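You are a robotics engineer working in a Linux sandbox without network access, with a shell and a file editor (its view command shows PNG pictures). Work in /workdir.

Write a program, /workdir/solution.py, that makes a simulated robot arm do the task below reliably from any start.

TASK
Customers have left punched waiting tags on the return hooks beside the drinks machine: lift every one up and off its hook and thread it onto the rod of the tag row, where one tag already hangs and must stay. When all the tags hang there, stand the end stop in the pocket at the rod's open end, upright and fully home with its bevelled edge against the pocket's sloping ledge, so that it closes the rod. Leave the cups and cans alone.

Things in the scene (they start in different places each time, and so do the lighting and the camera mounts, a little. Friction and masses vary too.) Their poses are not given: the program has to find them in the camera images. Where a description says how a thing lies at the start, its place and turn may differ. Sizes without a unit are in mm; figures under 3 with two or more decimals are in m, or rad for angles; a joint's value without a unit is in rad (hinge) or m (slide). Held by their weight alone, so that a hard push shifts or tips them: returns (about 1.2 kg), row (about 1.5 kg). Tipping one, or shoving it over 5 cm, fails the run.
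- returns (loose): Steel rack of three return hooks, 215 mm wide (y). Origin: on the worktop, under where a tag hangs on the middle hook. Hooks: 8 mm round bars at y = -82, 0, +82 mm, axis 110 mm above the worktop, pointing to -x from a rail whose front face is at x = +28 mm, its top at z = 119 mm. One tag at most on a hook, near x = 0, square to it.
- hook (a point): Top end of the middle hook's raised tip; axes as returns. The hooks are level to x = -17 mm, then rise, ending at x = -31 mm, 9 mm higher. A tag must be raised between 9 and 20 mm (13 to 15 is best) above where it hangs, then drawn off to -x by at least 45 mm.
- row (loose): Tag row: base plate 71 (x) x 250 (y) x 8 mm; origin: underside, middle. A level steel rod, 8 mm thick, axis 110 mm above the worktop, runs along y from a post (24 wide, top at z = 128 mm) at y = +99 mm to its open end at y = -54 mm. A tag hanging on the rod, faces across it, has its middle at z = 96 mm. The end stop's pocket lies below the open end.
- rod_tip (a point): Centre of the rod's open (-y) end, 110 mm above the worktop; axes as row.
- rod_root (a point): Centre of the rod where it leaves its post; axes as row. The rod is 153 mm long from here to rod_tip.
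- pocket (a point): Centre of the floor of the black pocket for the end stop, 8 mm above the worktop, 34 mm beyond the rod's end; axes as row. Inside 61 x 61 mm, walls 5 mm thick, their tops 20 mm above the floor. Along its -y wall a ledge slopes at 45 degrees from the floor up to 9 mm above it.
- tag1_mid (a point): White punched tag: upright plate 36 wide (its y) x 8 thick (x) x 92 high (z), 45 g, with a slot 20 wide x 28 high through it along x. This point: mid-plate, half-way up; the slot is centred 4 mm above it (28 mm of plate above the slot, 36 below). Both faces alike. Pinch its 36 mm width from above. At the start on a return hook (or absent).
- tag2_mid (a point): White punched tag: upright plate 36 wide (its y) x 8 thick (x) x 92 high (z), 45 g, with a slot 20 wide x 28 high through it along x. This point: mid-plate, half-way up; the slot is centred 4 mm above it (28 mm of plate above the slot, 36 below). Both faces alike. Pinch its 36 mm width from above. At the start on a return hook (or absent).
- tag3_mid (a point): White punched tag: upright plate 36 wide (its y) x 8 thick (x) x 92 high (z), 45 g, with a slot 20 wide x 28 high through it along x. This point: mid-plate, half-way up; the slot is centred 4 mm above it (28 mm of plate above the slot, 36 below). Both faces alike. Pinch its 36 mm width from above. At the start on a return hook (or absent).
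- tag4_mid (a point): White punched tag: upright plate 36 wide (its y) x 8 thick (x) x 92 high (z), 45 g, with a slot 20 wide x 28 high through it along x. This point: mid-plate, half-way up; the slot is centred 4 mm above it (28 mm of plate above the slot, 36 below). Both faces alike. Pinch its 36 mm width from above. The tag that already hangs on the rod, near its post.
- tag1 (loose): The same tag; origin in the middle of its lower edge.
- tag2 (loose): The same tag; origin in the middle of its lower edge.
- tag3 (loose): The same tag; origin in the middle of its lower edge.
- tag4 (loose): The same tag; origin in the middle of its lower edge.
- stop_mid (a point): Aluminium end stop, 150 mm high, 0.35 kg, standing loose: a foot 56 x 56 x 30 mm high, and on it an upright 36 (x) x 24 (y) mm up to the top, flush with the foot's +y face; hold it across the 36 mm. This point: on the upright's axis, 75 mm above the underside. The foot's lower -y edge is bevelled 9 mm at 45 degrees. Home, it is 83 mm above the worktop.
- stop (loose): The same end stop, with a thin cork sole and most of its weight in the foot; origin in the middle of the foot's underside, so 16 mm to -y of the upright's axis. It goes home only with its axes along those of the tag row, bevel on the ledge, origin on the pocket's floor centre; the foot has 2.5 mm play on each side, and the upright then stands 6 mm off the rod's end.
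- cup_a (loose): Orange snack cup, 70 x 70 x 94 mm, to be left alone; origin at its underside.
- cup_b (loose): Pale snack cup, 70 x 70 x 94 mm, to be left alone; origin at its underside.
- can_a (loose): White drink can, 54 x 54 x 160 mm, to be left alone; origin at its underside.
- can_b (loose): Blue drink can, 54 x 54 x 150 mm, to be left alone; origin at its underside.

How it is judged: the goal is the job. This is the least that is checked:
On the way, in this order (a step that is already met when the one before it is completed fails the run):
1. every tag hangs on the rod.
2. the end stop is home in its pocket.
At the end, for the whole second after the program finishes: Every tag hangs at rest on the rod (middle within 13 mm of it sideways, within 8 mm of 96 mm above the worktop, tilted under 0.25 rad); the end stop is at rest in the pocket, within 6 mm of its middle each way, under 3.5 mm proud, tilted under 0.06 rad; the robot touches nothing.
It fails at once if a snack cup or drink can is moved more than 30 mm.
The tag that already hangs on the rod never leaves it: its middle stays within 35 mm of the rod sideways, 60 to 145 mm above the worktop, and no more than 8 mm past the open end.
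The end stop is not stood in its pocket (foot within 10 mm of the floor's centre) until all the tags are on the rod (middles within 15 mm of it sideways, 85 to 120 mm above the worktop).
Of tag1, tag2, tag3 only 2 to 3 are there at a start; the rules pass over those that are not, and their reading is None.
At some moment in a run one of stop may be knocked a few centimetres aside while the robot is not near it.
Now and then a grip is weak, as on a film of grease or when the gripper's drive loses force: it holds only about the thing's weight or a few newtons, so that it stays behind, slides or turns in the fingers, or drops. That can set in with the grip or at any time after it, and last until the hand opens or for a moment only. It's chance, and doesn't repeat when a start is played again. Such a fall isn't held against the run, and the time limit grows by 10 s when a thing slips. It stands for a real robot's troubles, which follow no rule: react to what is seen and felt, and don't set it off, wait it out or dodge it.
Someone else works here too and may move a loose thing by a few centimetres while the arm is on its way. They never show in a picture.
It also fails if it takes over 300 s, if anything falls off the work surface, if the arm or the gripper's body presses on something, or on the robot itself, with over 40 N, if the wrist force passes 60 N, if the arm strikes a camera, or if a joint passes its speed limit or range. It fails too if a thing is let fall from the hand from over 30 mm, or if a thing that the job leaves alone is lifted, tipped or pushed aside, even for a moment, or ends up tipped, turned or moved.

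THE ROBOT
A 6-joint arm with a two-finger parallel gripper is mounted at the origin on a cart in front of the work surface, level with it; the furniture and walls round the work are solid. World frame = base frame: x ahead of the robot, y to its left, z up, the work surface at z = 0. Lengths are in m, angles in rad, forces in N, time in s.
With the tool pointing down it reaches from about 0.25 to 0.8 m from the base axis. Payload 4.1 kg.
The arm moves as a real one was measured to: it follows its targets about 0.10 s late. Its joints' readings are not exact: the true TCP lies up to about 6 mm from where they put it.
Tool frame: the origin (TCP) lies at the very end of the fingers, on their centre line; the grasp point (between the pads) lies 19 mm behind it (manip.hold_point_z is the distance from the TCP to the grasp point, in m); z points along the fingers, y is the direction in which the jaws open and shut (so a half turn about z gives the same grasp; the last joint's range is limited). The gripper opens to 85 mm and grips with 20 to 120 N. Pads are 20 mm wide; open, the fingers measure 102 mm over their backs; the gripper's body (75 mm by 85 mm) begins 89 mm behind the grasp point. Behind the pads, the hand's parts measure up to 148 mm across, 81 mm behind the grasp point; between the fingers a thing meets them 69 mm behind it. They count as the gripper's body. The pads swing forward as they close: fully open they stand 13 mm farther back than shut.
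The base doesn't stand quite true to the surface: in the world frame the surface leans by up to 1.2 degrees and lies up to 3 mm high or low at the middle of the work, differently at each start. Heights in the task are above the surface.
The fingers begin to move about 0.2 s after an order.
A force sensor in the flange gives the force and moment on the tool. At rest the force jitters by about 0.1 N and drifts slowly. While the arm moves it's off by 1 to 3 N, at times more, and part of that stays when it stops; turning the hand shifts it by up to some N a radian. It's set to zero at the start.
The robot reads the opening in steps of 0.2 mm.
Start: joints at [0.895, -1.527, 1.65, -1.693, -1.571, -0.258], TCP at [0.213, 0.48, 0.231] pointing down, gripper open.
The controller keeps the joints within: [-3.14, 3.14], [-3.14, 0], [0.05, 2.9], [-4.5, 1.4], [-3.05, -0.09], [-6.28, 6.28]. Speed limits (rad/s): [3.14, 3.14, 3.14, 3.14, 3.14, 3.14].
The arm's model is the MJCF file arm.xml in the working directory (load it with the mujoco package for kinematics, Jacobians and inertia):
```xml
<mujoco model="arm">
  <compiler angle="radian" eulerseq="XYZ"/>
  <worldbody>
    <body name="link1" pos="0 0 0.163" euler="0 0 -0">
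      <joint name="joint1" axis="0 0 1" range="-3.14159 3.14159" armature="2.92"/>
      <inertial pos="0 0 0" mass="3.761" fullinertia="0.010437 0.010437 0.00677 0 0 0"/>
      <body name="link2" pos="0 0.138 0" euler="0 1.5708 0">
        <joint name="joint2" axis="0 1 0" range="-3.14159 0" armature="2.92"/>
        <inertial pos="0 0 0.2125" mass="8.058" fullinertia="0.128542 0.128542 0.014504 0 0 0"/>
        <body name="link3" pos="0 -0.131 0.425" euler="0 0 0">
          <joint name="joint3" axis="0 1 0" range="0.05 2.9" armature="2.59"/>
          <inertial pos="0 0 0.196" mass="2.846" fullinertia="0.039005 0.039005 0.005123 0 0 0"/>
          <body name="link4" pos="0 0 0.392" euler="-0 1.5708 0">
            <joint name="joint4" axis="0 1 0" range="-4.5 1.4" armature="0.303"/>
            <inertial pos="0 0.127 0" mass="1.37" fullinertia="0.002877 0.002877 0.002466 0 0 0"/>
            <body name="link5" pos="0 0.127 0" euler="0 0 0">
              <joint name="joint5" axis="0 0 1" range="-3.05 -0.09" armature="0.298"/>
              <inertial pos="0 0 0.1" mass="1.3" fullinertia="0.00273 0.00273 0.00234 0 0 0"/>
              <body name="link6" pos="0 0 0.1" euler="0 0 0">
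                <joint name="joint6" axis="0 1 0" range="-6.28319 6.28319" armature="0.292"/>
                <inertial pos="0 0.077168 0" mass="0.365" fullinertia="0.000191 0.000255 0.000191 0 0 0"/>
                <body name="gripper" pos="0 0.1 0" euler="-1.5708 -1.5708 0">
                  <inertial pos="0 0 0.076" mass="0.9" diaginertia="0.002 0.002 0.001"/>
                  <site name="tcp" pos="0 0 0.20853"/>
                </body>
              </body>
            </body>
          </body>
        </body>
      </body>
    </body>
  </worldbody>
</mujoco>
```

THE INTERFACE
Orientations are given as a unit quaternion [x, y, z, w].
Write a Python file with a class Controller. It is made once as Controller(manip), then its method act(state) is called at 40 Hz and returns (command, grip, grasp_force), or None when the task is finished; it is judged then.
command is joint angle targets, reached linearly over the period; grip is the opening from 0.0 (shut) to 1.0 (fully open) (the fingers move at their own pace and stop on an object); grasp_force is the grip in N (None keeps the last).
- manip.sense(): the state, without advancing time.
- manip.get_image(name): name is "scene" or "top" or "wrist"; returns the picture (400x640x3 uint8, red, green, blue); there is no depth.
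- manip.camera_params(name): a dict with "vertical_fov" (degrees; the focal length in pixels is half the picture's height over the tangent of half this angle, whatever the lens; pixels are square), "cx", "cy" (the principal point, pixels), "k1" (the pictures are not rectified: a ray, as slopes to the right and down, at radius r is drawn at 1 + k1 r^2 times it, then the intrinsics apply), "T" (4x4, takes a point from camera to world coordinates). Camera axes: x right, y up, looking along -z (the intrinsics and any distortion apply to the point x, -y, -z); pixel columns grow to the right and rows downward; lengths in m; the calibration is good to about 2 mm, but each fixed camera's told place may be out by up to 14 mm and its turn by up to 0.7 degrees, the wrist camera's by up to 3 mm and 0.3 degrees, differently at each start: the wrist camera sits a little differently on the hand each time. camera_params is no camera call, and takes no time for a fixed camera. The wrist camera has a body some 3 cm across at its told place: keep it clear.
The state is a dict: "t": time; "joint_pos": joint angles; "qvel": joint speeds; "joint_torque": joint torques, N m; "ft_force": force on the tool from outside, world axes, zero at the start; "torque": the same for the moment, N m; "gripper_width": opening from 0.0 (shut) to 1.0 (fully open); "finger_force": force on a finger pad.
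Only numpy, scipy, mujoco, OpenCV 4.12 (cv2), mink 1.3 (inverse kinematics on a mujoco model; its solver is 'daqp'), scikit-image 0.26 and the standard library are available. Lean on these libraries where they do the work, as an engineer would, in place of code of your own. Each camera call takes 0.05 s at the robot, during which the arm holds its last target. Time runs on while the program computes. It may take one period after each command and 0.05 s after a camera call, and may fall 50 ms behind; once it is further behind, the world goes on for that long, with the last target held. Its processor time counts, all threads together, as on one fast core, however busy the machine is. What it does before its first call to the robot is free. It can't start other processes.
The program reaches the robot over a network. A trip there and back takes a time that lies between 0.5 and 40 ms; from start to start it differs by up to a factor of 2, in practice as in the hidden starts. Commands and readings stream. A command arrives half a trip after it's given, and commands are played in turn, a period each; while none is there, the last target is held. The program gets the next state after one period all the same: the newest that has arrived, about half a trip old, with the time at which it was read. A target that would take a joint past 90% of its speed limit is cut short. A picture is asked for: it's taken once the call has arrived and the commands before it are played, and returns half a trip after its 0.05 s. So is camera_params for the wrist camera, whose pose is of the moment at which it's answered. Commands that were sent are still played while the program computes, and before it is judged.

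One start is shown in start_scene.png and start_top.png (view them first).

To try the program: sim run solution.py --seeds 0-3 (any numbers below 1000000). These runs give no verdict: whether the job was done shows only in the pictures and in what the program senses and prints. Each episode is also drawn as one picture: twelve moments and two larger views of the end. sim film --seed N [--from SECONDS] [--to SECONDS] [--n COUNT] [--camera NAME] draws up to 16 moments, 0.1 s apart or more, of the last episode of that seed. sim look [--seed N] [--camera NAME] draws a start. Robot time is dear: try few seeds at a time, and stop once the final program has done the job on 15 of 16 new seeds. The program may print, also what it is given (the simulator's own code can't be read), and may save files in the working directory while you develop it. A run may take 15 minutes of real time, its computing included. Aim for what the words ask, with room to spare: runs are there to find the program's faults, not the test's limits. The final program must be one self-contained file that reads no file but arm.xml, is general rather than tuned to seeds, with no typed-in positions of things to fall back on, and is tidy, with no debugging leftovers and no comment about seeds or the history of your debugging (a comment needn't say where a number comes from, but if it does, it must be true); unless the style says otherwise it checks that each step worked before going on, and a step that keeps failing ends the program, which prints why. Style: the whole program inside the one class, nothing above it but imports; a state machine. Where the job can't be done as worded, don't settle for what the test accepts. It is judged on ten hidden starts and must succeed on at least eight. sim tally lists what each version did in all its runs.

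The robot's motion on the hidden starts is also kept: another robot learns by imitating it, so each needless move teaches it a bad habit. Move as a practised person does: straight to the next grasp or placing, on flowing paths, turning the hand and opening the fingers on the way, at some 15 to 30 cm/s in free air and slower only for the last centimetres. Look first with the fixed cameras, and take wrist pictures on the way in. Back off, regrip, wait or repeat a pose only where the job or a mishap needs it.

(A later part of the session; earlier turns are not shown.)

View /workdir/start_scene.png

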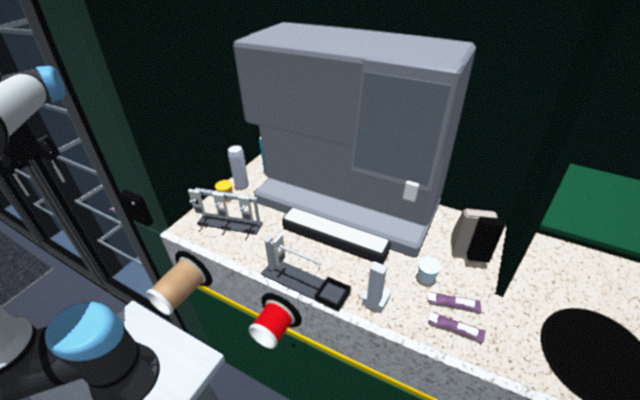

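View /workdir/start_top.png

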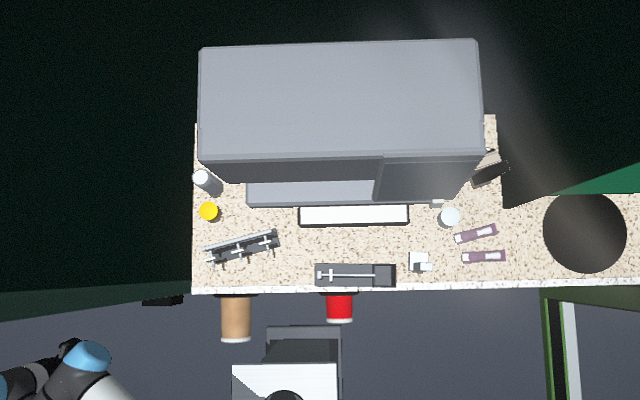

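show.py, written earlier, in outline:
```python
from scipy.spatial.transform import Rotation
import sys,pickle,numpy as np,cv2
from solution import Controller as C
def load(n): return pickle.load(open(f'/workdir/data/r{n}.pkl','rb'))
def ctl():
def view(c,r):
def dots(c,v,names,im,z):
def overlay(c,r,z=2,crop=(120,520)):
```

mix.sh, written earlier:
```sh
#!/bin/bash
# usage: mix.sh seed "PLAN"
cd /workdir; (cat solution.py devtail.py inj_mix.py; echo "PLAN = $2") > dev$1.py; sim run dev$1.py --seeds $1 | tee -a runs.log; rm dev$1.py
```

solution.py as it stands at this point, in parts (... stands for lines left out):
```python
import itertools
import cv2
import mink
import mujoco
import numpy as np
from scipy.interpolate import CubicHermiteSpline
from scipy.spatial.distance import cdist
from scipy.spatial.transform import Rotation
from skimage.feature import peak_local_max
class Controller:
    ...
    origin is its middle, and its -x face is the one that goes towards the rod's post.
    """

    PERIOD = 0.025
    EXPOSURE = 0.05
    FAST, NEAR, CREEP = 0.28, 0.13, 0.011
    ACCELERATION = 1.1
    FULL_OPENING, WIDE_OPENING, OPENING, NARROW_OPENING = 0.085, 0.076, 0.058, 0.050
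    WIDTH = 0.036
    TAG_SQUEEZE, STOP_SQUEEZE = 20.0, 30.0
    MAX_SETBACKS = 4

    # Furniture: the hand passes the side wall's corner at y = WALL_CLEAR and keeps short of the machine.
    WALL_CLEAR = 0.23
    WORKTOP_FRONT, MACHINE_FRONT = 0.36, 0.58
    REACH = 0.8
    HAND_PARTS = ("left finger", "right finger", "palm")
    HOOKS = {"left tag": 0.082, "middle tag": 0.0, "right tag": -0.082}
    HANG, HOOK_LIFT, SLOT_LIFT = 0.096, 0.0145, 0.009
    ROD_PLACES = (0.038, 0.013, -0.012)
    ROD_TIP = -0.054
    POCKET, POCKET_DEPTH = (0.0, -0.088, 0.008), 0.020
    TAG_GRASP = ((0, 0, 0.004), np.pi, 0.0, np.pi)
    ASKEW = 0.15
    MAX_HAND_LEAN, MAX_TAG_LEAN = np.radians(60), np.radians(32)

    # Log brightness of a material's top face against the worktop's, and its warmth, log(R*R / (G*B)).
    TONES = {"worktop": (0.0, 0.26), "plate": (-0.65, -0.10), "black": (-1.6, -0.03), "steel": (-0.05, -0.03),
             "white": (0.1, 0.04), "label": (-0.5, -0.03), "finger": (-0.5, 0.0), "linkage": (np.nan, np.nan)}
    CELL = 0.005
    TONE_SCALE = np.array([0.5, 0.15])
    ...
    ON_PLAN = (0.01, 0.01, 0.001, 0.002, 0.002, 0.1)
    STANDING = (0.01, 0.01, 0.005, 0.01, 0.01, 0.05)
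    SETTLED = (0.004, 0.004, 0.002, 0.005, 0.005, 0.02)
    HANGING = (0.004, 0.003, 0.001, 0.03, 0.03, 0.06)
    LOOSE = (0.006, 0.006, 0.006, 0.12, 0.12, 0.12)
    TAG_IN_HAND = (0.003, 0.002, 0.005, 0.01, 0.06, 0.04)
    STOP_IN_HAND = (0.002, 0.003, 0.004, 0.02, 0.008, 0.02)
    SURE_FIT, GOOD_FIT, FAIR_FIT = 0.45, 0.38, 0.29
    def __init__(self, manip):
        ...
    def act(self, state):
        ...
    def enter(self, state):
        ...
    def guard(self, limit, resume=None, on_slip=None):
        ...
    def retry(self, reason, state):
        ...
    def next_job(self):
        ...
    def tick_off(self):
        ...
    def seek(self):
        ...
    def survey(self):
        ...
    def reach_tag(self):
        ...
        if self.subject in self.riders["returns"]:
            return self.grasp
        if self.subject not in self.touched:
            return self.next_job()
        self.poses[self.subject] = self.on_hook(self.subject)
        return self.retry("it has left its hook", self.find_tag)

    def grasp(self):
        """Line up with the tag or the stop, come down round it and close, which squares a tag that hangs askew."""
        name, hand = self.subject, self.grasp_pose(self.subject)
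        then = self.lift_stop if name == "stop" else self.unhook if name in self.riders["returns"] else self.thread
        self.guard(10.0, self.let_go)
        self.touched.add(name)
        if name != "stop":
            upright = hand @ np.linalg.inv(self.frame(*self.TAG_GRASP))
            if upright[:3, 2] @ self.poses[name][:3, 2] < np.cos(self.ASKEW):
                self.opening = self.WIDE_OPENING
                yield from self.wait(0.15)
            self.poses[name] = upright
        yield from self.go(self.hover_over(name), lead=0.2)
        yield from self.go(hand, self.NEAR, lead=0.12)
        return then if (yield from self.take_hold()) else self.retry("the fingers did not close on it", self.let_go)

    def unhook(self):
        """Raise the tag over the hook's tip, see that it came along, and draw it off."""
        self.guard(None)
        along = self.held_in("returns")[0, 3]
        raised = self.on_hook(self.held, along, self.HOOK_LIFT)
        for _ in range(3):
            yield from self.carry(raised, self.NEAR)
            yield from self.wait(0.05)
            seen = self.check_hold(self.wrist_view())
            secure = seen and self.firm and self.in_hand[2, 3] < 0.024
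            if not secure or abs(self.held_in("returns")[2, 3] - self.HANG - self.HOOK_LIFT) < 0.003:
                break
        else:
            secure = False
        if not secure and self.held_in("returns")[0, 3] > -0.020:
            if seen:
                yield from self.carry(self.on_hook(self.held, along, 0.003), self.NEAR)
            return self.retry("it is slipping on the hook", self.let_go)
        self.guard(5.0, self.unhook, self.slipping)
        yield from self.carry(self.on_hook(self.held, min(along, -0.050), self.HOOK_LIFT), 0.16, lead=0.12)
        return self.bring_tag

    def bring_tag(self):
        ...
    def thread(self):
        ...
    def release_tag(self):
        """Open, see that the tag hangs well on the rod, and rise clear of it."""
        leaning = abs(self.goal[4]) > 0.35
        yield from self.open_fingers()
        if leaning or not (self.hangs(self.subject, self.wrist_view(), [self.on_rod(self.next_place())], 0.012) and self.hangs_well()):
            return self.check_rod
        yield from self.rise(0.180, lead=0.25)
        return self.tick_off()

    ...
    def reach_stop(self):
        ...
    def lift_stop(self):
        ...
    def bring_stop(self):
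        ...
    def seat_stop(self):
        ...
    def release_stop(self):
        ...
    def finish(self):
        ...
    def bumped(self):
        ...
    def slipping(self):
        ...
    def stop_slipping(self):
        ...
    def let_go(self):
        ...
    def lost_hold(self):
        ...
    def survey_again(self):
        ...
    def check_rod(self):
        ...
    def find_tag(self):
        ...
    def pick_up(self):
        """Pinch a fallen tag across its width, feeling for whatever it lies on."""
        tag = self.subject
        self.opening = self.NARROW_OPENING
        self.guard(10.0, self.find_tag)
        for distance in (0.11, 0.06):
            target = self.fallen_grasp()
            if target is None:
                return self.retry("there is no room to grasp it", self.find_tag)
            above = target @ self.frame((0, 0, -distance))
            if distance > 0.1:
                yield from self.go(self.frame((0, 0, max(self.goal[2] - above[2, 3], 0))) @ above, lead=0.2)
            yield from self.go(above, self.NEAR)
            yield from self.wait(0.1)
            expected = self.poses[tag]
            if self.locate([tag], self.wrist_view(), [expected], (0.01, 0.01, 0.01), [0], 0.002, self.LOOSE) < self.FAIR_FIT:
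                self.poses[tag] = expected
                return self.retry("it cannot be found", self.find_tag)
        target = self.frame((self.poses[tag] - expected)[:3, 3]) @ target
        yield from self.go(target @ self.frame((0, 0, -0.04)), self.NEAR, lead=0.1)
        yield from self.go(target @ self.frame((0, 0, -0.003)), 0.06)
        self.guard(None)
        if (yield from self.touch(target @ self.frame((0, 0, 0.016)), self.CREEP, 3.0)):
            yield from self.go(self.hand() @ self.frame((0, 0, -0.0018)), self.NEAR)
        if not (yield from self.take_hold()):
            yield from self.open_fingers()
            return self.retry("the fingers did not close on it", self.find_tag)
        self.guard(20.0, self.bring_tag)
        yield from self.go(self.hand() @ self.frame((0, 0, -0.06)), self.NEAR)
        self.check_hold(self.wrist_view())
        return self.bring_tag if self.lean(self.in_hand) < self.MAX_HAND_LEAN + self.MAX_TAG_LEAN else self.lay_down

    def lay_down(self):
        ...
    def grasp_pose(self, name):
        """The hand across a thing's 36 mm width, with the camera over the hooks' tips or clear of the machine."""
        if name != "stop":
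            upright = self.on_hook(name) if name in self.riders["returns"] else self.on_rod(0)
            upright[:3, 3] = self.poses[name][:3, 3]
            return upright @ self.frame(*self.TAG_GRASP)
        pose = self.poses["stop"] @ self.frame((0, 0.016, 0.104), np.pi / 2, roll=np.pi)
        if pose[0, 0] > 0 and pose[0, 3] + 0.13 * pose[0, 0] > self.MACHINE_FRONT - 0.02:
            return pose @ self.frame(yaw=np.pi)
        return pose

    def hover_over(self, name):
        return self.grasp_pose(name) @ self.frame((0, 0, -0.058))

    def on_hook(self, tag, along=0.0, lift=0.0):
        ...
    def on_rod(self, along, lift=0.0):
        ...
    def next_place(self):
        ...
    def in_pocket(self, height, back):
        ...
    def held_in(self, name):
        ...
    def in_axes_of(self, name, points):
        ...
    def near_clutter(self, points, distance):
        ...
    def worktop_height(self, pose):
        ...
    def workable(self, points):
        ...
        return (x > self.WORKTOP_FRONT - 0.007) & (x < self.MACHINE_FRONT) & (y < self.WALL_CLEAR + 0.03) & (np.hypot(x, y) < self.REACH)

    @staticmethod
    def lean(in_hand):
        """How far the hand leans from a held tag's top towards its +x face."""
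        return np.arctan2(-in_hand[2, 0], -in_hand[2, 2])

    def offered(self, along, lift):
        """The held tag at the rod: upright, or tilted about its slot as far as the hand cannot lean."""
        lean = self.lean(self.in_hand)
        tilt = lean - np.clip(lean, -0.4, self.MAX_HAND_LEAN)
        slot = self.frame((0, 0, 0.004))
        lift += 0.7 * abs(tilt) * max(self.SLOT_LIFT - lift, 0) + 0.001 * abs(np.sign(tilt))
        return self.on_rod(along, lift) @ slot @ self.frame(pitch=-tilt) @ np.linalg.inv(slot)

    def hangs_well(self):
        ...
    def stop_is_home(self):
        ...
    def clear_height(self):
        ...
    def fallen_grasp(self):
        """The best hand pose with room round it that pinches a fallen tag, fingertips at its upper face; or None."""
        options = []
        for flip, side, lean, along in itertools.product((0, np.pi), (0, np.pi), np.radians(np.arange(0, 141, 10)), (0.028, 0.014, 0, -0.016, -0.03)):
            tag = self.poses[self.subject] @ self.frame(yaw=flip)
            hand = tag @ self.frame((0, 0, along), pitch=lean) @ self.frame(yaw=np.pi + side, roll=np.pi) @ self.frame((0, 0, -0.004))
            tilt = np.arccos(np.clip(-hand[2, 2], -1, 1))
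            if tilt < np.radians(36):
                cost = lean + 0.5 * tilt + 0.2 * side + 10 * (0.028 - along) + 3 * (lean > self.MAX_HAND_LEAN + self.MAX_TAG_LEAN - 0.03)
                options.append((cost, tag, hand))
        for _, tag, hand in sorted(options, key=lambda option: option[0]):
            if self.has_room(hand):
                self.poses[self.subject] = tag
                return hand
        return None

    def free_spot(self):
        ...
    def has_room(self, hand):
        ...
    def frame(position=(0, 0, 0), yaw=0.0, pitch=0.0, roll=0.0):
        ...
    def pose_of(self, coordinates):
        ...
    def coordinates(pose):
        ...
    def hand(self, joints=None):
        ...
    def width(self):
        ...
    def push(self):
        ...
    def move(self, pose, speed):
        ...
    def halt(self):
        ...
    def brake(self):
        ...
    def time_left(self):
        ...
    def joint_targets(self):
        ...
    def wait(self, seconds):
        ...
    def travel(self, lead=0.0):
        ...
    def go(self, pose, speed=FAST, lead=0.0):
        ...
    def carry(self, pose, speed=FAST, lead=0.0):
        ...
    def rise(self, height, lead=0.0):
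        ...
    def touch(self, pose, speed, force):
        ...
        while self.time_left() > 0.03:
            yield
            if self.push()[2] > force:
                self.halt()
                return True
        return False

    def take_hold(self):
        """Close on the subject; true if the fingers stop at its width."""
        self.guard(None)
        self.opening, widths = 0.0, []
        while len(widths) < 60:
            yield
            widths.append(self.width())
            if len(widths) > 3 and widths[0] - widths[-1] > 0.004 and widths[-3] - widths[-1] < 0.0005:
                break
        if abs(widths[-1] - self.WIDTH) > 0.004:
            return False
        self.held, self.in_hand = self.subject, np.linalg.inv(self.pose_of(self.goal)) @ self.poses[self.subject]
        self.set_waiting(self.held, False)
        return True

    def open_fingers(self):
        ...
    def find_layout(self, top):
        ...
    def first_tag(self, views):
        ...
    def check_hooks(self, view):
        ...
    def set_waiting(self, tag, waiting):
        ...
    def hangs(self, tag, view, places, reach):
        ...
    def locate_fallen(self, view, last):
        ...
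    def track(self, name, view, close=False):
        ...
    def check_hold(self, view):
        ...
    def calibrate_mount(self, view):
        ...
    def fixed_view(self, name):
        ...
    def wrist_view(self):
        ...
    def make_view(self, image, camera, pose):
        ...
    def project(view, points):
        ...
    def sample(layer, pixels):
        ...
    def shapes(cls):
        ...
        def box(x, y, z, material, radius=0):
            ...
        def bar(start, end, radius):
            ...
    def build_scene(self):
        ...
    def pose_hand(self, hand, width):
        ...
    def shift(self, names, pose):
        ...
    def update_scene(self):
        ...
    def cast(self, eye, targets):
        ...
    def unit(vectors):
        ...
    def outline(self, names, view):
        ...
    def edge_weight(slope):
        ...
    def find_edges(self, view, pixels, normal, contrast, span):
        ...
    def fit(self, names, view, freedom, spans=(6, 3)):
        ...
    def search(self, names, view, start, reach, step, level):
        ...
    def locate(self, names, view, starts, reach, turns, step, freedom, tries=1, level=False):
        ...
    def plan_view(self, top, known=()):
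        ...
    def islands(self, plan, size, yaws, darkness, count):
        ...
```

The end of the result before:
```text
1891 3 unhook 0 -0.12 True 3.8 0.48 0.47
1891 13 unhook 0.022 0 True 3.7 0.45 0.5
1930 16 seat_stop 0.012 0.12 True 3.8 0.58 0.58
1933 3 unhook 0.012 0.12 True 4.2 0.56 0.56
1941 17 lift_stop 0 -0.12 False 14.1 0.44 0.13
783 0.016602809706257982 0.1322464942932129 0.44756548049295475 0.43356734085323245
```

```bash
cd /workdir && sed -i 's/echo "PLAN = $2"/echo "VERBOSE = True; PLAN = $2"/' mix.sh
./mix.sh 28 "[(0,('crooked',)),(1,('drop','thread',0.45)),('stop',('drop','bring_stop',0.3))]" > o1 &
./mix.sh 30 "[(0,('offset','grasp')),(1,('drop','unhook',0.1)),('stop',('drop','seat_stop',0.1))]" > o3 &
./mix.sh 32 "[(0,('drop','bring_tag',0.9)),('stop',('drop','bring_stop',0.8))]" > o2 &
wait; for f in o1 o3 o2; do grep -v "  v[0-9]* \|>>" $f; done
```

```text
seed 28: ran (45.57 s, 0.65 s of it while the program computed)
  peaks (forces smoothed over 0.04 s; joint_speed as a share of its limit): {'wrist_N': 13.64, 'joint_speed': 0.73}
  printed:
    9.35 INJECT 0 ('crooked',)
    inject 0 ('crooked',) 9.35
    11.0 s, middle tag: it hangs askew or short of its place
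    12.2 s, middle tag: the fingers did not close on it
    21.05 INJECT 1 ('drop', 'thread', 0.45)
    inject 1 ('drop', 'thread', 0.45) 21.05
    21.6 s, left tag: the grip weakened
    26.0 s, right tag: it is slipping on the hook
    36.27 INJECT stop ('drop', 'bring_stop', 0.3)
    inject stop ('drop', 'bring_stop', 0.3) 36.2667
    36.9 s, stop: it fell from the fingers
    Done at 44.0 s: 3 tags threaded and the stop is home.
    saved /workdir/data/r5205.pkl
seed 28 drawn, picture: /workdir/pics/film_48_28.png
1 run
seed 30: ran (33.82 s, 17.85 s of it while the program computed)
  peaks (forces smoothed over 0.04 s; joint_speed as a share of its limit): {'wrist_N': 22.02, 'joint_speed': 0.75}
  printed:
    2.98 INJECT 0 ('offset', 'grasp')
    inject 0 ('offset', 'grasp') 2.9833
    4.0 s, left tag: it bumped into something
    6.1 s, left tag: the fingers did not close on it
    8.3 s, left tag: the fingers did not close on it
    9.1 s, left tag: it has left its hook
    10.2 s, left tag: it cannot be found
    14.8 s, left tag: it cannot be found
    19.3 s, left tag: it cannot be found
    24.1 s, left tag: it cannot be found
    Giving up after 5 times, left tag: it cannot be found
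    saved /workdir/data/r5207.pkl
seed 30 drawn, picture: /workdir/pics/film_49_30.png
1 run
seed 32: ran (20.82 s, 1.62 s of it while the program computed)
  peaks (forces smoothed over 0.04 s; joint_speed as a share of its limit): {'wrist_N': 18.2, 'joint_speed': 0.77}
  printed:
    6.68 INJECT 0 ('drop', 'bring_tag', 0.9)
    inject 0 ('drop', 'bring_tag', 0.9) 6.6833
    7.4 s, left tag: it fell from the fingers
    18.6 s, left tag: the slot and the rod cannot be made out
    18.7 s, left tag: the slot and the rod cannot be made out
    18.9 s, left tag: the slot and the rod cannot be made out
    19.1 s, left tag: the slot and the rod cannot be made out
    Giving up after 5 times, left tag: the slot and the rod cannot be made out
    saved /workdir/data/r5211.pkl
seed 32 drawn, picture: /workdir/pics/film_50_32.png
1 run
```

```bash
cd /workdir && python3 show.py 5205 | sed -n '22,200p'; python3 show.py 5207 | sed -n '18,42p'; python3 show.py 5211 | sed -n '20,70p'; cat > t19.py <<'E'
from show import *
for n,ts in ((5205,(11.3,12.6)),(5207,(5.2,6.4))):
    for st,out,name,lim,push in load(n)['log']:
        if ts[0]<st['t']<ts[1]: print(n,'%.2f'%st['t'],name,'%.1f'%(st['gripper_width']*85),'%.1f'%st['finger_force'],out[1],st['ft_force'].round(1))
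E
python3 t19.py
```

```text
4.87    v4 middle tag score 0.52 hand [-0.5 -0.2 -3.9] [-179.6 0.1 0.2] 28 ms
5.27 >> bring_tag middle tag
7.51    v5 row score 0.74 world [444.8 -190.7 -0.9] [10.0 -0.5 -0.2] 39 ms
7.51    v5 middle tag score 0.58 hand [-0.7 -0.1 -4.2] [-180.0 0.1 0.2] 4 ms
7.51    v5 middle tag score 0.57 hand [-1.7 -0.3 -7.1] [-179.6 1.1 0.1] 28 ms
8.39 >> thread middle tag
8.50    v6 row score 0.73 world [444.9 -190.4 -0.6] [10.2 -0.5 -0.3] 12 ms
8.50    v6 middle tag score 0.61 hand [-0.4 -0.2 -3.7] [-179.6 0.2 0.3] 4 ms
8.50    v6 middle tag score 0.61 hand [-0.4 -0.2 -3.7] [-179.6 0.2 0.3] 26 ms
9.35 INJECT 0 ('crooked',)
9.47 >> release_tag middle tag
9.93    v7 middle tag score 0.17 row [-2.5 50.5 96.3] [-88.4 -1.6 1.3] 8 ms
9.93    v7 middle tag score 0.50 row [-1.2 37.9 96.3] [-90.2 -0.2 -19.3] 28 ms
9.93 >> check_rod middle tag
10.97    v8 row score 0.69 world [444.6 -190.4 0.0] [10.1 -0.5 -0.3] 12 ms
10.97    v8 middle tag score 0.18 returns [-83.8 -364.7 95.1] [-85.9 -1.1 -0.5] 24 ms
10.97    v8 middle tag score 0.55 returns [-86.8 -293.2 94.6] [-85.2 0.0 -20.7] 124 ms
10.97 >> grasp middle tag
12.24 >> let_go middle tag
12.79 >> check_rod middle tag
13.40    v9 row score 0.69 world [444.4 -190.4 -0.0] [10.2 -0.5 -0.2] 12 ms
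13.40    v9 middle tag score 0.57 returns [-90.5 -294.0 95.0] [-86.2 -0.4 -2.8] 20 ms
13.40 >> reach_tag left tag
15.27    v10 returns score 0.59 world [494.2 148.7 2.2] [6.3 -1.3 -0.2] 40 ms
15.27    v10 left tag score 0.61 returns [4.1 82.2 96.0] [-0.1 0.2 0.2] 8 ms
15.27    v10 right tag score 0.60 returns [0.9 -82.3 95.7] [-0.1 0.4 -0.7] 4 ms
15.27 >> grasp left tag
16.29 >> unhook left tag
16.73    v11 left tag score 0.56 hand [-0.9 -0.2 -5.3] [-179.5 0.2 0.1] 4 ms
16.73    v11 left tag score 0.56 hand [-0.4 -0.1 -4.1] [-179.7 -0.1 0.1] 30 ms
17.20 >> bring_tag left tag
19.68    v12 row score 0.75 world [444.2 -190.2 -0.8] [10.2 -0.5 -0.4] 45 ms
19.68    v12 left tag score 0.60 hand [0.1 0.0 -8.3] [179.9 -0.6 0.2] 8 ms
19.68    v12 left tag score 0.60 hand [-0.7 -0.1 -10.6] [-179.8 0.1 0.1] 32 ms
20.58 >> thread left tag
20.70    v13 row score 0.76 world [444.7 -190.3 -0.9] [10.3 -0.5 -0.5] 8 ms
20.70    v13 left tag score 0.61 hand [-0.1 -0.1 -9.4] [-179.6 0.0 0.2] 4 ms
20.70    v13 left tag score 0.61 hand [-0.1 -0.1 -9.4] [-179.6 0.0 0.2] 28 ms
21.05 INJECT 1 ('drop', 'thread', 0.45)
21.30 >> slipping left tag
21.63    v14 left tag score 0.26 hand [-0.6 0.7 -9.5] [180.0 1.7 -0.2] 4 ms
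21.63    v14 left tag score 0.59 hand [0.9 0.6 -16.9] [-179.7 -3.4 -0.3] 26 ms
21.63 >> thread left tag
21.74    v15 row score 0.69 world [444.7 -191.1 -1.3] [10.3 -0.5 -0.4] 16 ms
21.74    v15 left tag score 0.59 hand [0.7 0.6 -17.3] [-179.7 -3.3 -0.4] 4 ms
21.74    v15 left tag score 0.59 hand [0.7 0.6 -17.3] [-179.7 -3.3 -0.4] 32 ms
22.22 >> release_tag left tag
22.68    v16 left tag score 0.51 row [-0.5 12.6 96.2] [-89.8 0.4 -2.5] 8 ms
23.06 >> reach_tag right tag
24.44    v17 returns score 0.54 world [493.7 148.9 1.5] [6.4 -1.4 -0.2] 39 ms
24.44    v17 right tag score 0.58 returns [1.3 -81.8 95.8] [0.1 0.2 -0.0] 8 ms
24.44 >> grasp right tag
25.42 >> unhook right tag
25.86    v18 right tag score 0.25 hand [0.8 -0.2 -6.2] [-179.1 -1.1 0.0] 4 ms
25.86    v18 right tag score 0.53 hand [1.2 0.1 -14.3] [179.2 -0.3 0.1] 28 ms
26.01 >> let_go right tag
26.81 >> reach_tag right tag
27.04    v19 returns score 0.54 world [493.5 148.9 1.5] [6.4 -1.4 -0.2] 32 ms
27.04    v19 right tag score 0.58 returns [2.4 -81.9 95.9] [0.7 0.4 0.1] 7 ms
27.04 >> grasp right tag
28.02 >> unhook right tag
28.45    v20 right tag score 0.50 hand [-0.5 -0.1 -3.7] [-179.1 -0.1 0.1] 4 ms
28.45    v20 right tag score 0.51 hand [-0.4 -0.1 -3.5] [-179.1 -0.1 0.1] 24 ms
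28.90 >> bring_tag right tag
30.82    v21 row score 0.72 world [444.3 -190.3 -1.7] [10.3 -0.5 -0.5] 36 ms
30.82    v21 right tag score 0.58 hand [-0.5 -0.0 -3.6] [-179.3 0.0 0.1] 4 ms
30.82    v21 right tag score 0.57 hand [-1.1 -0.1 -4.8] [-179.2 0.0 0.1] 24 ms
31.70 >> thread right tag
31.81    v22 row score 0.72 world [444.7 -190.5 -0.8] [10.2 -0.5 -0.5] 8 ms
31.81    v22 right tag score 0.61 hand [-0.4 -0.1 -3.8] [-179.1 0.2 0.2] 4 ms
31.81    v22 right tag score 0.61 hand [-0.2 0.0 -3.1] [-179.3 0.2 0.3] 24 ms
32.38 >> release_tag right tag
32.84    v23 right tag score 0.60 row [-0.1 -12.7 96.1] [-90.5 -0.0 -0.5] 8 ms
33.27 >> reach_stop stop
34.53    v24 stop score 0.72 world [482.0 -428.1 -0.2] [66.2 -0.5 -0.6] 20 ms
34.53 >> grasp stop
35.56 >> lift_stop stop
36.04    v25 stop score 0.67 hand [-16.8 0.3 -105.8] [-90.4 0.1 0.7] 4 ms
36.04    v25 stop score 0.67 hand [-16.8 0.2 -106.0] [-90.4 0.2 0.7] 24 ms
36.04 >> bring_stop stop
36.27 INJECT stop ('drop', 'bring_stop', 0.3)
36.52 >> stop_slipping stop
36.79 >> lost_hold stop
36.92 >> let_go stop
37.54 >> reach_stop stop
37.96    v26 stop score 0.44 world [471.5 -383.0 -2.2] [45.3 -0.3 -0.2] 24 ms
37.96 >> grasp stop
39.26 >> lift_stop stop
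39.74    v27 stop score 0.60 hand [-16.5 -0.6 -103.3] [-88.0 -0.0 0.2] 4 ms
39.74    v27 stop score 0.61 hand [-16.4 -0.4 -102.2] [-88.2 -0.1 0.0] 24 ms
39.74 >> bring_stop stop
40.59 >> seat_stop stop
40.75    v28 row score 0.77 world [444.7 -190.5 -1.4] [10.2 -0.5 -0.5] 8 ms
40.75    v28 stop score 0.65 hand [-16.5 -0.9 -104.2] [-87.2 0.0 0.4] 4 ms
40.75    v28 stop score 0.67 hand [-16.5 -0.8 -104.1] [-87.3 0.1 0.4] 24 ms
42.88 >> release_stop stop
43.32    v29 row score 0.72 world [444.8 -190.6 -1.5] [10.2 -0.5 -0.6] 4 ms
43.32    v29 stop score 0.67 world [460.7 -277.0 7.1] [11.3 -0.5 -0.0] 4 ms
43.32 >> finish stop
2.98    v3 right tag score 0.59 returns [3.5 -82.4 96.2] [-0.7 0.3 -0.6] 8 ms
2.98 INJECT 0 ('offset', 'grasp')
2.98 >> grasp left tag
3.65 >> bumped left tag
4.03 >> let_go left tag
4.33 >> reach_tag left tag
4.72    v4 returns score 0.51 world [462.5 51.4 -6.8] [-14.6 -1.8 -0.7] 36 ms
4.72    v4 left tag score 0.21 returns [5.5 81.7 96.0] [-2.1 0.7 1.4] 8 ms
4.72    v4 left tag score 0.55 returns [5.6 80.3 95.5] [-0.2 0.3 14.2] 32 ms
4.72    v4 middle tag score 0.10 returns [-2.1 -0.8 96.0] [1.6 0.1 -0.4] 7 ms
4.72    v4 middle tag score 0.58 returns [-2.2 0.1 96.0] [0.5 0.1 -24.1] 35 ms
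4.72    v4 right tag score 0.10 returns [1.2 -86.1 96.2] [-0.8 -0.8 0.9] 8 ms
4.72    v4 right tag score 0.47 returns [4.3 -84.7 96.9] [-23.0 -6.5 -12.9] 32 ms
4.72 >> grasp left tag
6.14 >> let_go left tag
6.69 >> reach_tag left tag
7.00    v5 returns score 0.52 world [462.0 52.6 -6.3] [-14.8 -1.8 -0.7] 40 ms
7.00    v5 left tag score 0.15 returns [-16.8 77.7 95.9] [-0.7 -1.6 1.0] 8 ms
7.00    v5 left tag score 0.50 returns [5.3 83.5 96.9] [-1.4 0.5 26.3] 32 ms
7.00    v5 middle tag score 0.12 returns [-4.4 1.4 96.0] [-0.8 -0.1 -0.1] 4 ms
7.00    v5 middle tag score 0.49 returns [-3.2 1.3 95.6] [-0.3 0.0 -18.4] 32 ms
7.00    v5 right tag score 0.22 returns [1.0 -79.6 96.2] [0.4 0.4 -0.3] 4 ms
7.00    v5 right tag score 0.60 returns [1.3 -81.1 95.8] [-0.2 0.4 -20.1] 34 ms
7.00 >> grasp left tag
8.27 >> let_go left tag
3.67 >> grasp left tag
4.92 >> unhook left tag
5.36    v4 left tag score 0.61 hand [-0.5 0.0 -4.7] [179.8 0.0 -0.0] 8 ms
5.36    v4 left tag score 0.61 hand [-0.9 -0.0 -5.7] [179.9 0.2 -0.0] 28 ms
5.78 >> bring_tag left tag
6.68 INJECT 0 ('drop', 'bring_tag', 0.9)
7.21 >> lost_hold left tag
7.43 >> let_go left tag
7.86 >> find_tag left tag
9.37    v5 row score 0.72 world [422.2 37.1 -0.9] [3.5 0.0 -0.8] 32 ms
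9.37    v5 returns score 0.67 world [415.8 -234.2 3.8] [4.1 -0.8 -0.7] 31 ms
9.37    v5 left tag score 0.53 row [93.6 -75.4 -0.4] [74.8 -88.5 141.4] 773 ms
9.37 >> pick_up left tag
11.77    v6 left tag score 0.50 row [92.6 -74.9 4.6] [66.6 -85.3 150.6] 16 ms
12.51    v7 left tag score 0.44 row [93.7 -74.4 1.2] [32.1 -89.2 -175.8] 16 ms
15.62    v8 left tag score 0.43 hand [-14.6 -0.1 1.0] [11.1 -83.1 -11.9] 4 ms
15.62    v8 left tag score 0.43 hand [-13.7 0.1 2.8] [12.6 -84.2 -13.5] 24 ms
15.62    v8 left tag score 0.43 hand [-13.7 0.1 2.8] [12.6 -84.2 -13.5] 72 ms
15.62 >> bring_tag left tag
17.50    v9 row score 0.66 world [418.6 44.1 -2.3] [3.9 0.3 -0.3] 31 ms
17.50    v9 left tag score 0.39 hand [-15.9 0.1 2.7] [15.0 -84.1 -15.9] 4 ms
17.50    v9 left tag score 0.40 hand [-15.6 0.3 3.6] [12.1 -84.3 -13.0] 24 ms
17.50    v9 left tag score 0.39 hand [-15.2 0.2 3.2] [25.2 -86.6 -25.9] 75 ms
18.46 >> thread left tag
18.57    v10 row score 0.00 world [418.6 44.1 -2.3] [3.9 0.3 -0.3] 4 ms
18.57    v10 row score 0.00 world [418.6 44.1 -2.3] [1.6 0.3 -0.3] 8 ms
18.57    v10 row score 0.00 world [418.6 44.1 -2.3] [-19.0 0.2 -0.4] 44 ms
18.57 >> thread left tag
18.73    v11 row score 0.00 world [418.6 44.1 -2.3] [3.9 0.3 -0.3] 4 ms
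18.73    v11 row score 0.00 world [418.6 44.1 -2.3] [1.6 0.3 -0.3] 8 ms
18.73    v11 row score 0.00 world [418.6 44.1 -2.3] [-19.0 0.2 -0.4] 36 ms
18.73 >> thread left tag
18.89    v12 row score 0.00 world [418.6 44.1 -2.3] [3.9 0.3 -0.3] 4 ms
18.89    v12 row score 0.00 world [418.6 44.1 -2.3] [1.6 0.3 -0.3] 8 ms
18.89    v12 row score 0.00 world [418.6 44.1 -2.3] [-19.0 0.2 -0.4] 44 ms
18.89 >> thread left tag
19.05    v13 row score 0.00 world [418.6 44.1 -2.3] [3.9 0.3 -0.3] 4 ms
19.05    v13 row score 0.00 world [418.6 44.1 -2.3] [1.6 0.3 -0.3] 8 ms
19.05    v13 row score 0.00 world [418.6 44.1 -2.3] [-19.0 0.2 -0.4] 44 ms
19.05 >> thread left tag
19.21    v14 row score 0.00 world [418.6 44.1 -2.3] [3.9 0.3 -0.3] 4 ms
19.21    v14 row score 0.00 world [418.6 44.1 -2.3] [1.6 0.3 -0.3] 8 ms
19.21    v14 row score 0.00 world [418.6 44.1 -2.3] [-19.0 0.2 -0.4] 36 ms
5205 11.32 grasp 58.0 0.0 0.8941176470588235 [0.4 0.5 0.2]
5205 11.34 grasp 58.0 0.0 0.8941176470588235 [0.5 0.6 0.4]
5205 11.37 grasp 59.5 0.0 0.8941176470588235 [0.4 0.4 0.4]
5205 11.39 grasp 62.8 0.0 0.8941176470588235 [0.6 0.3 1. ]
5205 11.42 grasp 66.5 0.0 0.8941176470588235 [0.4 0.7 1.5]
5205 11.44 grasp 70.2 0.0 0.8941176470588235 [0.8 0.7 2.3]
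5205 11.47 grasp 73.8 0.0 0.8941176470588235 [0.5 1.1 2.6]
5205 11.49 grasp 75.7 0.0 0.8941176470588235 [0.6 0.2 3. ]
5205 11.52 grasp 75.9 0.0 0.8941176470588235 [0.2 0.4 2.8]
5205 11.54 grasp 76.0 0.0 0.8941176470588235 [-0.1  0.7  2. ]
5205 11.57 grasp 76.0 0.0 0.8941176470588235 [-0.4  0.4  1.7]
5205 11.59 grasp 76.0 0.0 0.8941176470588235 [-0.6  0.8  1.7]
5205 11.62 grasp 76.0 0.0 0.8941176470588235 [0.1 1.1 1.2]
5205 11.64 grasp 76.0 0.0 0.8941176470588235 [0.2 0.7 1.4]
5205 11.67 grasp 76.0 0.0 0.8941176470588235 [0.1 0.8 1.2]
5205 11.69 grasp 76.0 0.0 0.8941176470588235 [-0.1  0.5  0.3]
5205 11.72 grasp 76.0 0.0 0.8941176470588235 [-0.   0.2  0.6]
5205 11.74 grasp 76.0 0.0 0.8941176470588235 [0.2 0.1 1. ]
5205 11.77 grasp 76.0 0.0 0.8941176470588235 [-0.1 -0.   1.3]
5205 11.79 grasp 76.0 0.0 0.0 [0.7 0.8 1.9]
5205 11.82 grasp 76.0 0.0 0.0 [0.7 0.6 1.4]
5205 11.84 grasp 76.0 0.0 0.0 [0.8 0.7 0.8]
5205 11.87 grasp 76.0 0.0 0.0 [0.6 1.3 0.5]
5205 11.89 grasp 76.0 0.0 0.0 [0.2 0.8 0.9]
5205 11.92 grasp 76.0 0.0 0.0 [ 0.2  1.3 -0.6]
5205 11.94 grasp 76.0 0.0 0.0 [ 0.2  1.2 -0. ]
5205 11.97 grasp 76.0 0.0 0.0 [-0.3  0.4 -0.1]
5205 11.99 grasp 76.0 0.0 0.0 [-0.   0.5 -0. ]
5205 12.02 grasp 76.0 0.0 0.0 [ 0.   0.7 -0. ]
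5205 12.04 grasp 74.6 0.0 0.0 [0.2 0.6 0.3]
5205 12.07 grasp 71.3 0.0 0.0 [0.  0.5 0.3]
5205 12.09 grasp 67.6 0.0 0.0 [-0.   0.9  0.3]
5205 12.12 grasp 63.9 1.3 0.0 [3.9 1.5 2.7]
5205 12.14 grasp 60.2 0.6 0.0 [1.7 0.8 1.1]
5205 12.17 grasp 56.5 6.2 0.0 [-1.   0.1  6. ]
5205 12.19 grasp 54.7 16.7 0.0 [ 2.3  2.2 10.4]
5205 12.22 grasp 54.5 16.9 0.0 [2.9 1.7 9.5]
5205 12.24 let_go 54.3 16.9 0.6823529411764706 [2.5 2.2 9.1]
5205 12.27 let_go 54.3 16.9 0.6823529411764706 [3.  1.9 8.5]
5205 12.29 let_go 54.1 16.9 0.6823529411764706 [2.7 2.3 9.3]
5205 12.32 let_go 54.1 16.9 0.6823529411764706 [2.8 2.  9.1]
5205 12.34 let_go 54.1 16.9 0.6823529411764706 [3.1 2.  9.3]
5205 12.37 let_go 54.1 16.8 0.6823529411764706 [3.1 2.  9. ]
5205 12.39 let_go 54.0 16.7 0.6823529411764706 [3.4 2.  9.3]
5205 12.42 let_go 53.6 16.9 0.6823529411764706 [4.5 1.8 9.2]
5205 12.44 let_go 52.8 16.9 0.6823529411764706 [6.1 1.8 8.7]
5205 12.47 let_go 51.6 16.9 0.6823529411764706 [7.2 1.8 9.1]
5205 12.49 let_go 52.5 0.2 0.6823529411764706 [-0.2 -0.4  0.6]
5205 12.52 let_go 55.8 0.0 0.6823529411764706 [-0.2  0.2 -1. ]
5205 12.54 let_go 57.6 0.0 0.6823529411764706 [ 0.9  0.1 -1.8]
5205 12.57 let_go 58.0 0.0 0.6823529411764706 [ 1.4  0.1 -1.5]
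5205 12.59 let_go 58.0 0.0 0.6823529411764706 [ 0.8  0.3 -2.2]
5207 5.22 grasp 73.8 0.0 0.8941176470588235 [-1.2 -2.6  0.4]
5207 5.24 grasp 75.7 0.0 0.8941176470588235 [-1.5 -3.   0.1]
5207 5.27 grasp 75.9 0.0 0.8941176470588235 [-0.3 -2.6 -0.4]
5207 5.29 grasp 76.0 0.0 0.8941176470588235 [-0.4 -2.1 -0. ]
5207 5.32 grasp 76.0 0.0 0.8941176470588235 [-0.5 -2.3 -0.1]
5207 5.34 grasp 76.0 0.0 0.8941176470588235 [-0.7 -2.   0.8]
5207 5.37 grasp 76.0 0.0 0.8941176470588235 [ 0.5 -1.4  1. ]
5207 5.39 grasp 76.0 0.0 0.8941176470588235 [ 1.3 -1.9  1.1]
5207 5.42 grasp 76.0 0.0 0.8941176470588235 [ 0.5 -1.5  1.2]
5207 5.44 grasp 76.0 0.0 0.8941176470588235 [ 1.3 -1.5  0.8]
5207 5.47 grasp 76.0 0.0 0.8941176470588235 [ 0.7 -1.8  0.2]
5207 5.49 grasp 76.0 0.0 0.8941176470588235 [ 0.3 -1.6 -0.6]
5207 5.52 grasp 76.0 0.0 0.8941176470588235 [ 0.1 -1.6 -1.3]
5207 5.54 grasp 76.0 0.0 0.8941176470588235 [ 0.5 -1.9 -0.6]
5207 5.57 grasp 76.0 0.0 0.8941176470588235 [-0.4 -1.9 -0.4]
5207 5.59 grasp 76.0 0.0 0.8941176470588235 [-0.5 -1.9  0.3]
5207 5.62 grasp 76.0 0.0 0.8941176470588235 [-0.3 -2.2  0.4]
5207 5.64 grasp 76.0 1.0 0.8941176470588235 [ 0.  -2.2  1.1]
5207 5.67 grasp 76.0 0.8 0.8941176470588235 [ 0.2 -1.   1. ]
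5207 5.69 grasp 76.0 0.7 0.0 [-0.1 -0.2  1.4]
5207 5.72 grasp 76.0 1.3 0.0 [0.3 0.4 1.2]
5207 5.74 grasp 76.0 1.6 0.0 [0.5 0.9 0.4]
5207 5.77 grasp 76.0 1.6 0.0 [ 1.   1.1 -1.2]
5207 5.79 grasp 76.0 1.3 0.0 [-0.   0.  -0.9]
5207 5.82 grasp 76.0 1.2 0.0 [-0.   0.5 -0.7]
5207 5.84 grasp 76.0 1.0 0.0 [-0.5 -0.5 -0.4]
5207 5.87 grasp 76.0 0.8 0.0 [-0.2 -0.1 -0.4]
5207 5.89 grasp 76.0 0.7 0.0 [-0.3 -0.5  0. ]
5207 5.92 grasp 76.0 0.6 0.0 [-0.4 -0.4 -0. ]
5207 5.94 grasp 74.6 0.0 0.0 [-0.4 -1.6  0.2]
5207 5.97 grasp 71.3 0.0 0.0 [-0.2 -1.7  0.2]
5207 5.99 grasp 67.6 0.0 0.0 [-0.5 -2.   0.3]
5207 6.02 grasp 63.9 0.0 0.0 [-0.5 -1.7  0.6]
5207 6.04 grasp 60.2 1.4 0.0 [-1.1 -5.9  2.1]
5207 6.07 grasp 56.5 2.7 0.0 [-1.3 -4.7  3.5]
5207 6.09 grasp 54.1 17.0 0.0 [-4.  -6.3 11.2]
5207 6.12 grasp 54.0 17.0 0.0 [-3.3 -5.6  8.6]
5207 6.14 let_go 54.0 17.0 0.6823529411764706 [-3.1 -5.2  7.9]
5207 6.17 let_go 54.0 17.0 0.6823529411764706 [-3.1 -5.3  7.8]
5207 6.19 let_go 53.8 17.0 0.6823529411764706 [-3.8 -5.4  9.1]
5207 6.22 let_go 53.8 17.0 0.6823529411764706 [-3.3 -5.6  8.6]
5207 6.24 let_go 53.8 17.0 0.6823529411764706 [-3.3 -5.5  8.3]
5207 6.27 let_go 53.8 17.0 0.6823529411764706 [-3.3 -5.5  8.2]
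5207 6.29 let_go 53.8 17.1 0.6823529411764706 [-2.9 -5.8  7.3]
5207 6.32 let_go 53.4 17.2 0.6823529411764706 [-2.5 -6.4  7.4]
5207 6.34 let_go 52.8 17.0 0.6823529411764706 [-2.3 -6.8  7.1]
5207 6.37 let_go 51.7 17.1 0.6823529411764706 [-1.9 -7.6  6.7]
5207 6.39 let_go 52.7 0.1 0.6823529411764706 [-0.1 -1.  -1.3]
```

```bash
cd /workdir && cat > t19.py <<'E'
from show import *
for n in map(int,sys.argv[1:]):
    L=load(n)['log']; cur=None
    for st,out,name,lim,push in L:
        if out and out[1]==0 and st['gripper_width']*85<40:
            if cur is None: cur=[]; t0=st['t']
            cur.append(st['finger_force'])
        elif cur: print(n,'%.1f'%t0,' '.join('%.0f'%x for x in cur[::4])); cur=None
E
python3 t19.py 5205 5211 4934 4937 4630
```

```text
5205 4.4 0 23 23 23 23 23 23 23 23 23 23 23 23 23 23 23 23 23 23 23 23 23 23 23 23 23 23 23 23 23 23 23 23 23 23 23 23 23 23 23 23 23 23 23 23 23 23 23
5205 16.2 0 23 23 23 23 23 23 23 23 23 23 23 23 23 23 3 28 28 28 28 28 28 28 28 28 28 28 28 28 28 28 28 28 28 28 28 28 28 28 28 28 28 28 28 28
5205 21.2 28 0 0 22 22 22 22 22
5205 25.3 0 23 23 7 3 27
5205 27.9 0 23 23 23 23 23 23 23 23 23 23 23 23 23 23 23 23 23 23 23 23 23 23 23 23 23 23 23 23 23 23 23 23 23 23 23 23 23 23 23 23 23
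5205 35.5 0 31 31 31 31 31 31
5205 36.5 31 0 0 0
5205 39.2 1 30 30 30 30 30 30 30 30 30 30 30 30 30 30 30 30 30 30 30 30 30 30 30 30 30 30 30 30 30 30 30 30 30 30 30
5211 4.8 0 23 23 23 23 23 23 23 23 23 23 23 23 23 23 23 23 23
5211 6.9 23 0 0 0
5211 14.8 1 20 20 20 20 20 20 20 20 20 20 20 20 20 20 20 20 20 20 20 20 20 20 20 20 20 20 20 20 20 20 20 20 20
4934 4.2 0 31 31 31 31 31 31 31 31 31 31 31 31 31 31 31 31 31 31 31 31 31 31 31 31 31 31 31 31 31 31 31 31 31 31 31 31 31 31 31 31 31 31 31 31 31 31 31 31 31 31 31 31 31 31 31 31
4934 13.7 0 31 31 31 31 31 31 31 31 31 31 31 31 31 31 31 31 31 31 31 31 31 31 31 31 31 31 31 31 31
4934 17.0 31 0
4934 26.5 0 31 30 30 30 30 30 30 30 30 30 30 30 30 30 30 30 30 30 30 30 30 30 30 30 30 30 30 30 30 30 30 30 30 30 30 30 30 30 30 30 30 30 30 30 30 30 30
4934 35.1 0 32 31 31 31 31 31 31 31 31 31 31 31 31 31 31 31 31 31 31 31 31 31 31 31 31 31 31 31 31 31 31 31 31 31 31 31 31 31 31 31 31 31 34 31 31 31 31 31 31 31 31 31 31 31 31 31 31 31 31 31 31 31 31 31 32 33 31 31 31 31 31 31 31 31 31 31 31 31 31 31 31 31 31 31
4937 8.0 0 32 31 31 31 31 31 31 31 31 31 31 31 31 31 31 31 31 31 31 31 31 31 31 31 31 31 31 31 31 31 31 31 31 31 31 31 31 31 31 31 31
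4937 15.9 0 32 31 31 31 31 31 31 31 31 31 31 31 31 31 31 31 31 31 31 31 31 31 31 31 31 31 31 31 31 31 31 31 31 31 31 31 31 31 31 31 31 31 31 31 31 31 31 31 31 31 31 31 31 31 31 31 31 31 31 31 31 31 31 31 31 31 31 31 31 31 31
4937 27.7 1 32 32 31 31 31 31 31 31 31 31 31 31 31 31 31 31 31 32 32 32 32 32 32 32 32 32 32 32 32 32 32 32 32 32 32 32 32 32 32 32 32 32
4937 39.8 1 33 33 32 32 32 32 32 32 32 32 32 32 32 32 32 32 32 32 32 32 32 32 32 32 32 32 32 32 32 32 32 32 32 32 32 32 32 32 32 32 32 32 32 32 32 32 32 32 32 32 32 32 32 32 32 32 32 32
4630 4.8 0 31 31 31 31 31 31 31 31 31 31 31 31 31 31 31 31 31 31 31 31
4630 7.2 31 0 0
4630 18.4 3 34 33 30 30 30 30 30 30 30 30 30 30 30 30 30 30 30 30 30 30 30 30 30 30 30 30 30 30 30 30 30 30 30 30 30 30 30 30 30 30 30 30 30 30 30 30 30 30 30 30 30 30 30 30 30 30 30 31
4630 32.7 0 31 30 30 30 30 30 30 30 30 30 30 30 30 30 30 30 30 30 30 30 30 30 30 30 30 30 30 30 30 30 30 30 30 30 30 30 30 30 30 30
4630 48.4 0 31 31 31 31 31 31 31 31 31 31 31 31 31 31 31 31 31 31 31 31 31 31 31 31 31 31 31 31 31 31 31 31 31 31 31 31 31 31 31 31 31 31 31
4630 58.5 0 32 32 31 31 31 31 31 31 31 31 31 32 32 32 32 32 32 32 32 32 32 32 32 32 32 32 32 32 32 32 32 32 32 32 32 32 32 32 32 32 32 32 32 32 32 32 32 32 32 32 32 32 32 32 32 32 32 32
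```

```bash
cd /workdir && python3 - <<'E'
s=open('solution.py').read()
def rep(a,b,n=1):
    global s
    assert s.count(a)==n,(a,s.count(a))
    s=s.replace(a,b)
def cut(a,b,new):
    global s
    i=s.index(a); j=s.index(b,i); s=s[:i]+new+s[j:]
rep("FULL_OPENING, WIDE_OPENING, OPENING, NARROW_OPENING = 0.085, 0.076, 0.058, 0.050","FULL_OPENING, OPENING, NARROW_OPENING = 0.085, 0.058, 0.050")
cut('    def grasp(self)','    def unhook','''    def grasp(self):
        """Line up with the tag or the stop, come down round it and close."""
        name, hand = self.subject, self.grasp_pose(self.subject)
        then = self.lift_stop if name == "stop" else self.unhook if name in self.riders["returns"] else self.thread
        self.guard(10.0, self.let_go)
        self.touched.add(name)
        skew = 0.0 if name == "stop" else hand[:3, 1] @ self.poses[name][:3, 2]
        if abs(skew) > self.ASKEW:
            yield from self.square_up(hand, skew)
        else:
            yield from self.go(self.hover_over(name), lead=0.2)
        yield from self.go(hand, self.NEAR, lead=0.12)
        if name != "stop":
            self.poses[name] = hand @ np.linalg.inv(self.frame(*self.TAG_GRASP))
        return then if (yield from self.take_hold()) else self.retry("the fingers did not close on it", self.let_go)

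''')
rep('''    def take_hold(self):''','''    def square_up(self, hand, skew):
        """Push a tag that hangs askew upright with one finger; between two it would wedge."""
        beside = hand @ self.frame((0, 0.027 * skew, 0))
        yield from self.go(beside @ self.frame((0, 0, -self.HOVER)), lead=0.1)
        yield from self.go(beside, self.NEAR)
        yield from self.go(hand @ self.frame((0, -np.sign(skew) * (self.OPENING - self.WIDTH) / 2, 0)), 0.04)
        yield from self.wait(0.15)

    def take_hold(self):''')
rep("return self.grasp_pose(name) @ self.frame((0, 0, -0.058))","return self.grasp_pose(name) @ self.frame((0, 0, -self.HOVER))")
rep("    ASKEW = 0.15\n","    HOVER, ASKEW = 0.058, 0.15\n")
rep('''            upright = self.on_hook(name) if name in self.riders["returns"] else self.on_rod(0)
            upright[:3, 3] = self.poses[name][:3, 3]
            return upright @ self.frame(*self.TAG_GRASP)
''','''            upright = self.on_hook(name) if name in self.riders["returns"] else self.on_rod(0)
            along = (np.linalg.inv(upright) @ self.poses[name])[0, 3]
            return upright @ self.frame((along, 0, 0)) @ self.frame(*self.TAG_GRASP)
''')
rep("return self.bring_tag if self.lean(self.in_hand) < self.MAX_HAND_LEAN + self.MAX_TAG_LEAN else self.lay_down","return self.bring_tag if self.can_thread(self.in_hand) else self.lay_down")
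rep("3 * (lean > self.MAX_HAND_LEAN + self.MAX_TAG_LEAN - 0.03)","3 * (not self.can_thread(np.linalg.inv(hand) @ tag))")
rep('''    def offered(self''','''    def can_thread(self, in_hand):
        """Whether a tag held like this can be brought onto the rod; the hand leans far only with its camera uppermost."""
        return self.lean(in_hand) < (self.MAX_HAND_LEAN + self.MAX_TAG_LEAN if in_hand[1, 1] > 0 else self.SLIGHT_LEAN)

    def offered(self''')
rep("MAX_HAND_LEAN, MAX_TAG_LEAN = np.radians(60), np.radians(32)","SLIGHT_LEAN, MAX_HAND_LEAN, MAX_TAG_LEAN = np.radians((22, 60, 32))")
rep("np.clip(lean, -0.4, self.MAX_HAND_LEAN)","np.clip(lean, -self.SLIGHT_LEAN, self.MAX_HAND_LEAN)")
rep("leaning = abs(self.goal[4]) > 0.35","leaning = abs(self.lean(self.in_hand)) > self.SLIGHT_LEAN")
rep('''        lift += 0.7 * abs(tilt) * max(self.SLOT_LIFT - lift, 0) + 0.001 * abs(np.sign(tilt))
''','''        lift += min(abs(tilt), 0.5) * (0.002 + 0.7 * max(self.SLOT_LIFT - lift, 0))
''')
rep('''        """The held tag at the rod: upright, or tilted about its slot as far as the hand cannot lean."""''','''        """The held tag at the rod: upright, or tilted about its slot by as much as the hand cannot lean.

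        A tilted tag is held higher, as the upper edge of its slot dips towards the rod.
        """''')
open('solution.py','w').write(s)
E
./mix.sh 28 "[(0,('crooked',)),(1,('drop','bring_tag',1.0)),('stop',('drop','seat_stop',0.1))]" > o1 &
./mix.sh 30 "[(0,('offset','grasp')),(1,('drop','unhook',0.1)),('stop',('drop','bring_stop',0.8))]" > o3 &
./mix.sh 32 "[(0,('drop','bring_tag',0.9)),('stop',('drop','bring_stop',0.8))]" > o2 &
wait; for f in o1 o3 o2; do grep -v "  v[0-9]* \|>>\|INJECT" $f; done
```

```text
seed 28: ran (37.53 s, 2.03 s of it while the program computed)
  peaks (forces smoothed over 0.04 s; joint_speed as a share of its limit): {'wrist_N': 25.92, 'joint_speed': 0.89}
  printed:
    inject 0 ('crooked',) 9.4417
    11.1 s, middle tag: it hangs askew or short of its place
    13.3 s, middle tag: the fingers did not close on it
    14.7 s, middle tag: it hangs askew or short of its place
    16.6 s, middle tag: it bumped into something
    17.7 s, middle tag: it hangs askew or short of its place
    inject 1 ('drop', 'bring_tag', 1.0) 26.0667
    27.0 s, left tag: it fell from the fingers
    Giving up, left tag: there is no room to lay it down
    saved /workdir/data/r5380.pkl
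seed 28 drawn, picture: /workdir/pics/film_52_28.png
1 run
seed 30: ran (33.36 s, 0.5 s of it while the program computed)
  peaks (forces smoothed over 0.04 s; joint_speed as a share of its limit): {'wrist_N': 12.14, 'joint_speed': 0.75}
  printed:
    inject 0 ('offset', 'grasp') 2.975
    inject 1 ('drop', 'unhook', 0.1) 12.7417
    13.4 s, middle tag: the grip weakened
    inject stop ('drop', 'bring_stop', 0.8) 29.625
    30.0 s, stop: the grip weakened
    Done at 31.8 s: 3 tags threaded and the stop is home.
    saved /workdir/data/r5381.pkl
seed 30 drawn, picture: /workdir/pics/film_51_30.png
1 run
seed 32: ran (34.88 s, 18.78 s of it while the program computed)
  peaks (forces smoothed over 0.04 s; joint_speed as a share of its limit): {'wrist_N': 2.0, 'joint_speed': 0.73}; upsets: ['stop knocked at 26.8 s']
  printed:
    inject 0 ('drop', 'bring_tag', 0.9) 6.65
    7.4 s, left tag: it fell from the fingers
    9.4 s, left tag: it cannot be found
    13.8 s, left tag: it cannot be found
    19.1 s, left tag: it cannot be found
    24.5 s, left tag: it cannot be found
    Giving up after 5 times, left tag: it cannot be found
    saved /workdir/data/r5384.pkl
seed 32 drawn, picture: /workdir/pics/film_53_32.png
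1 run
```

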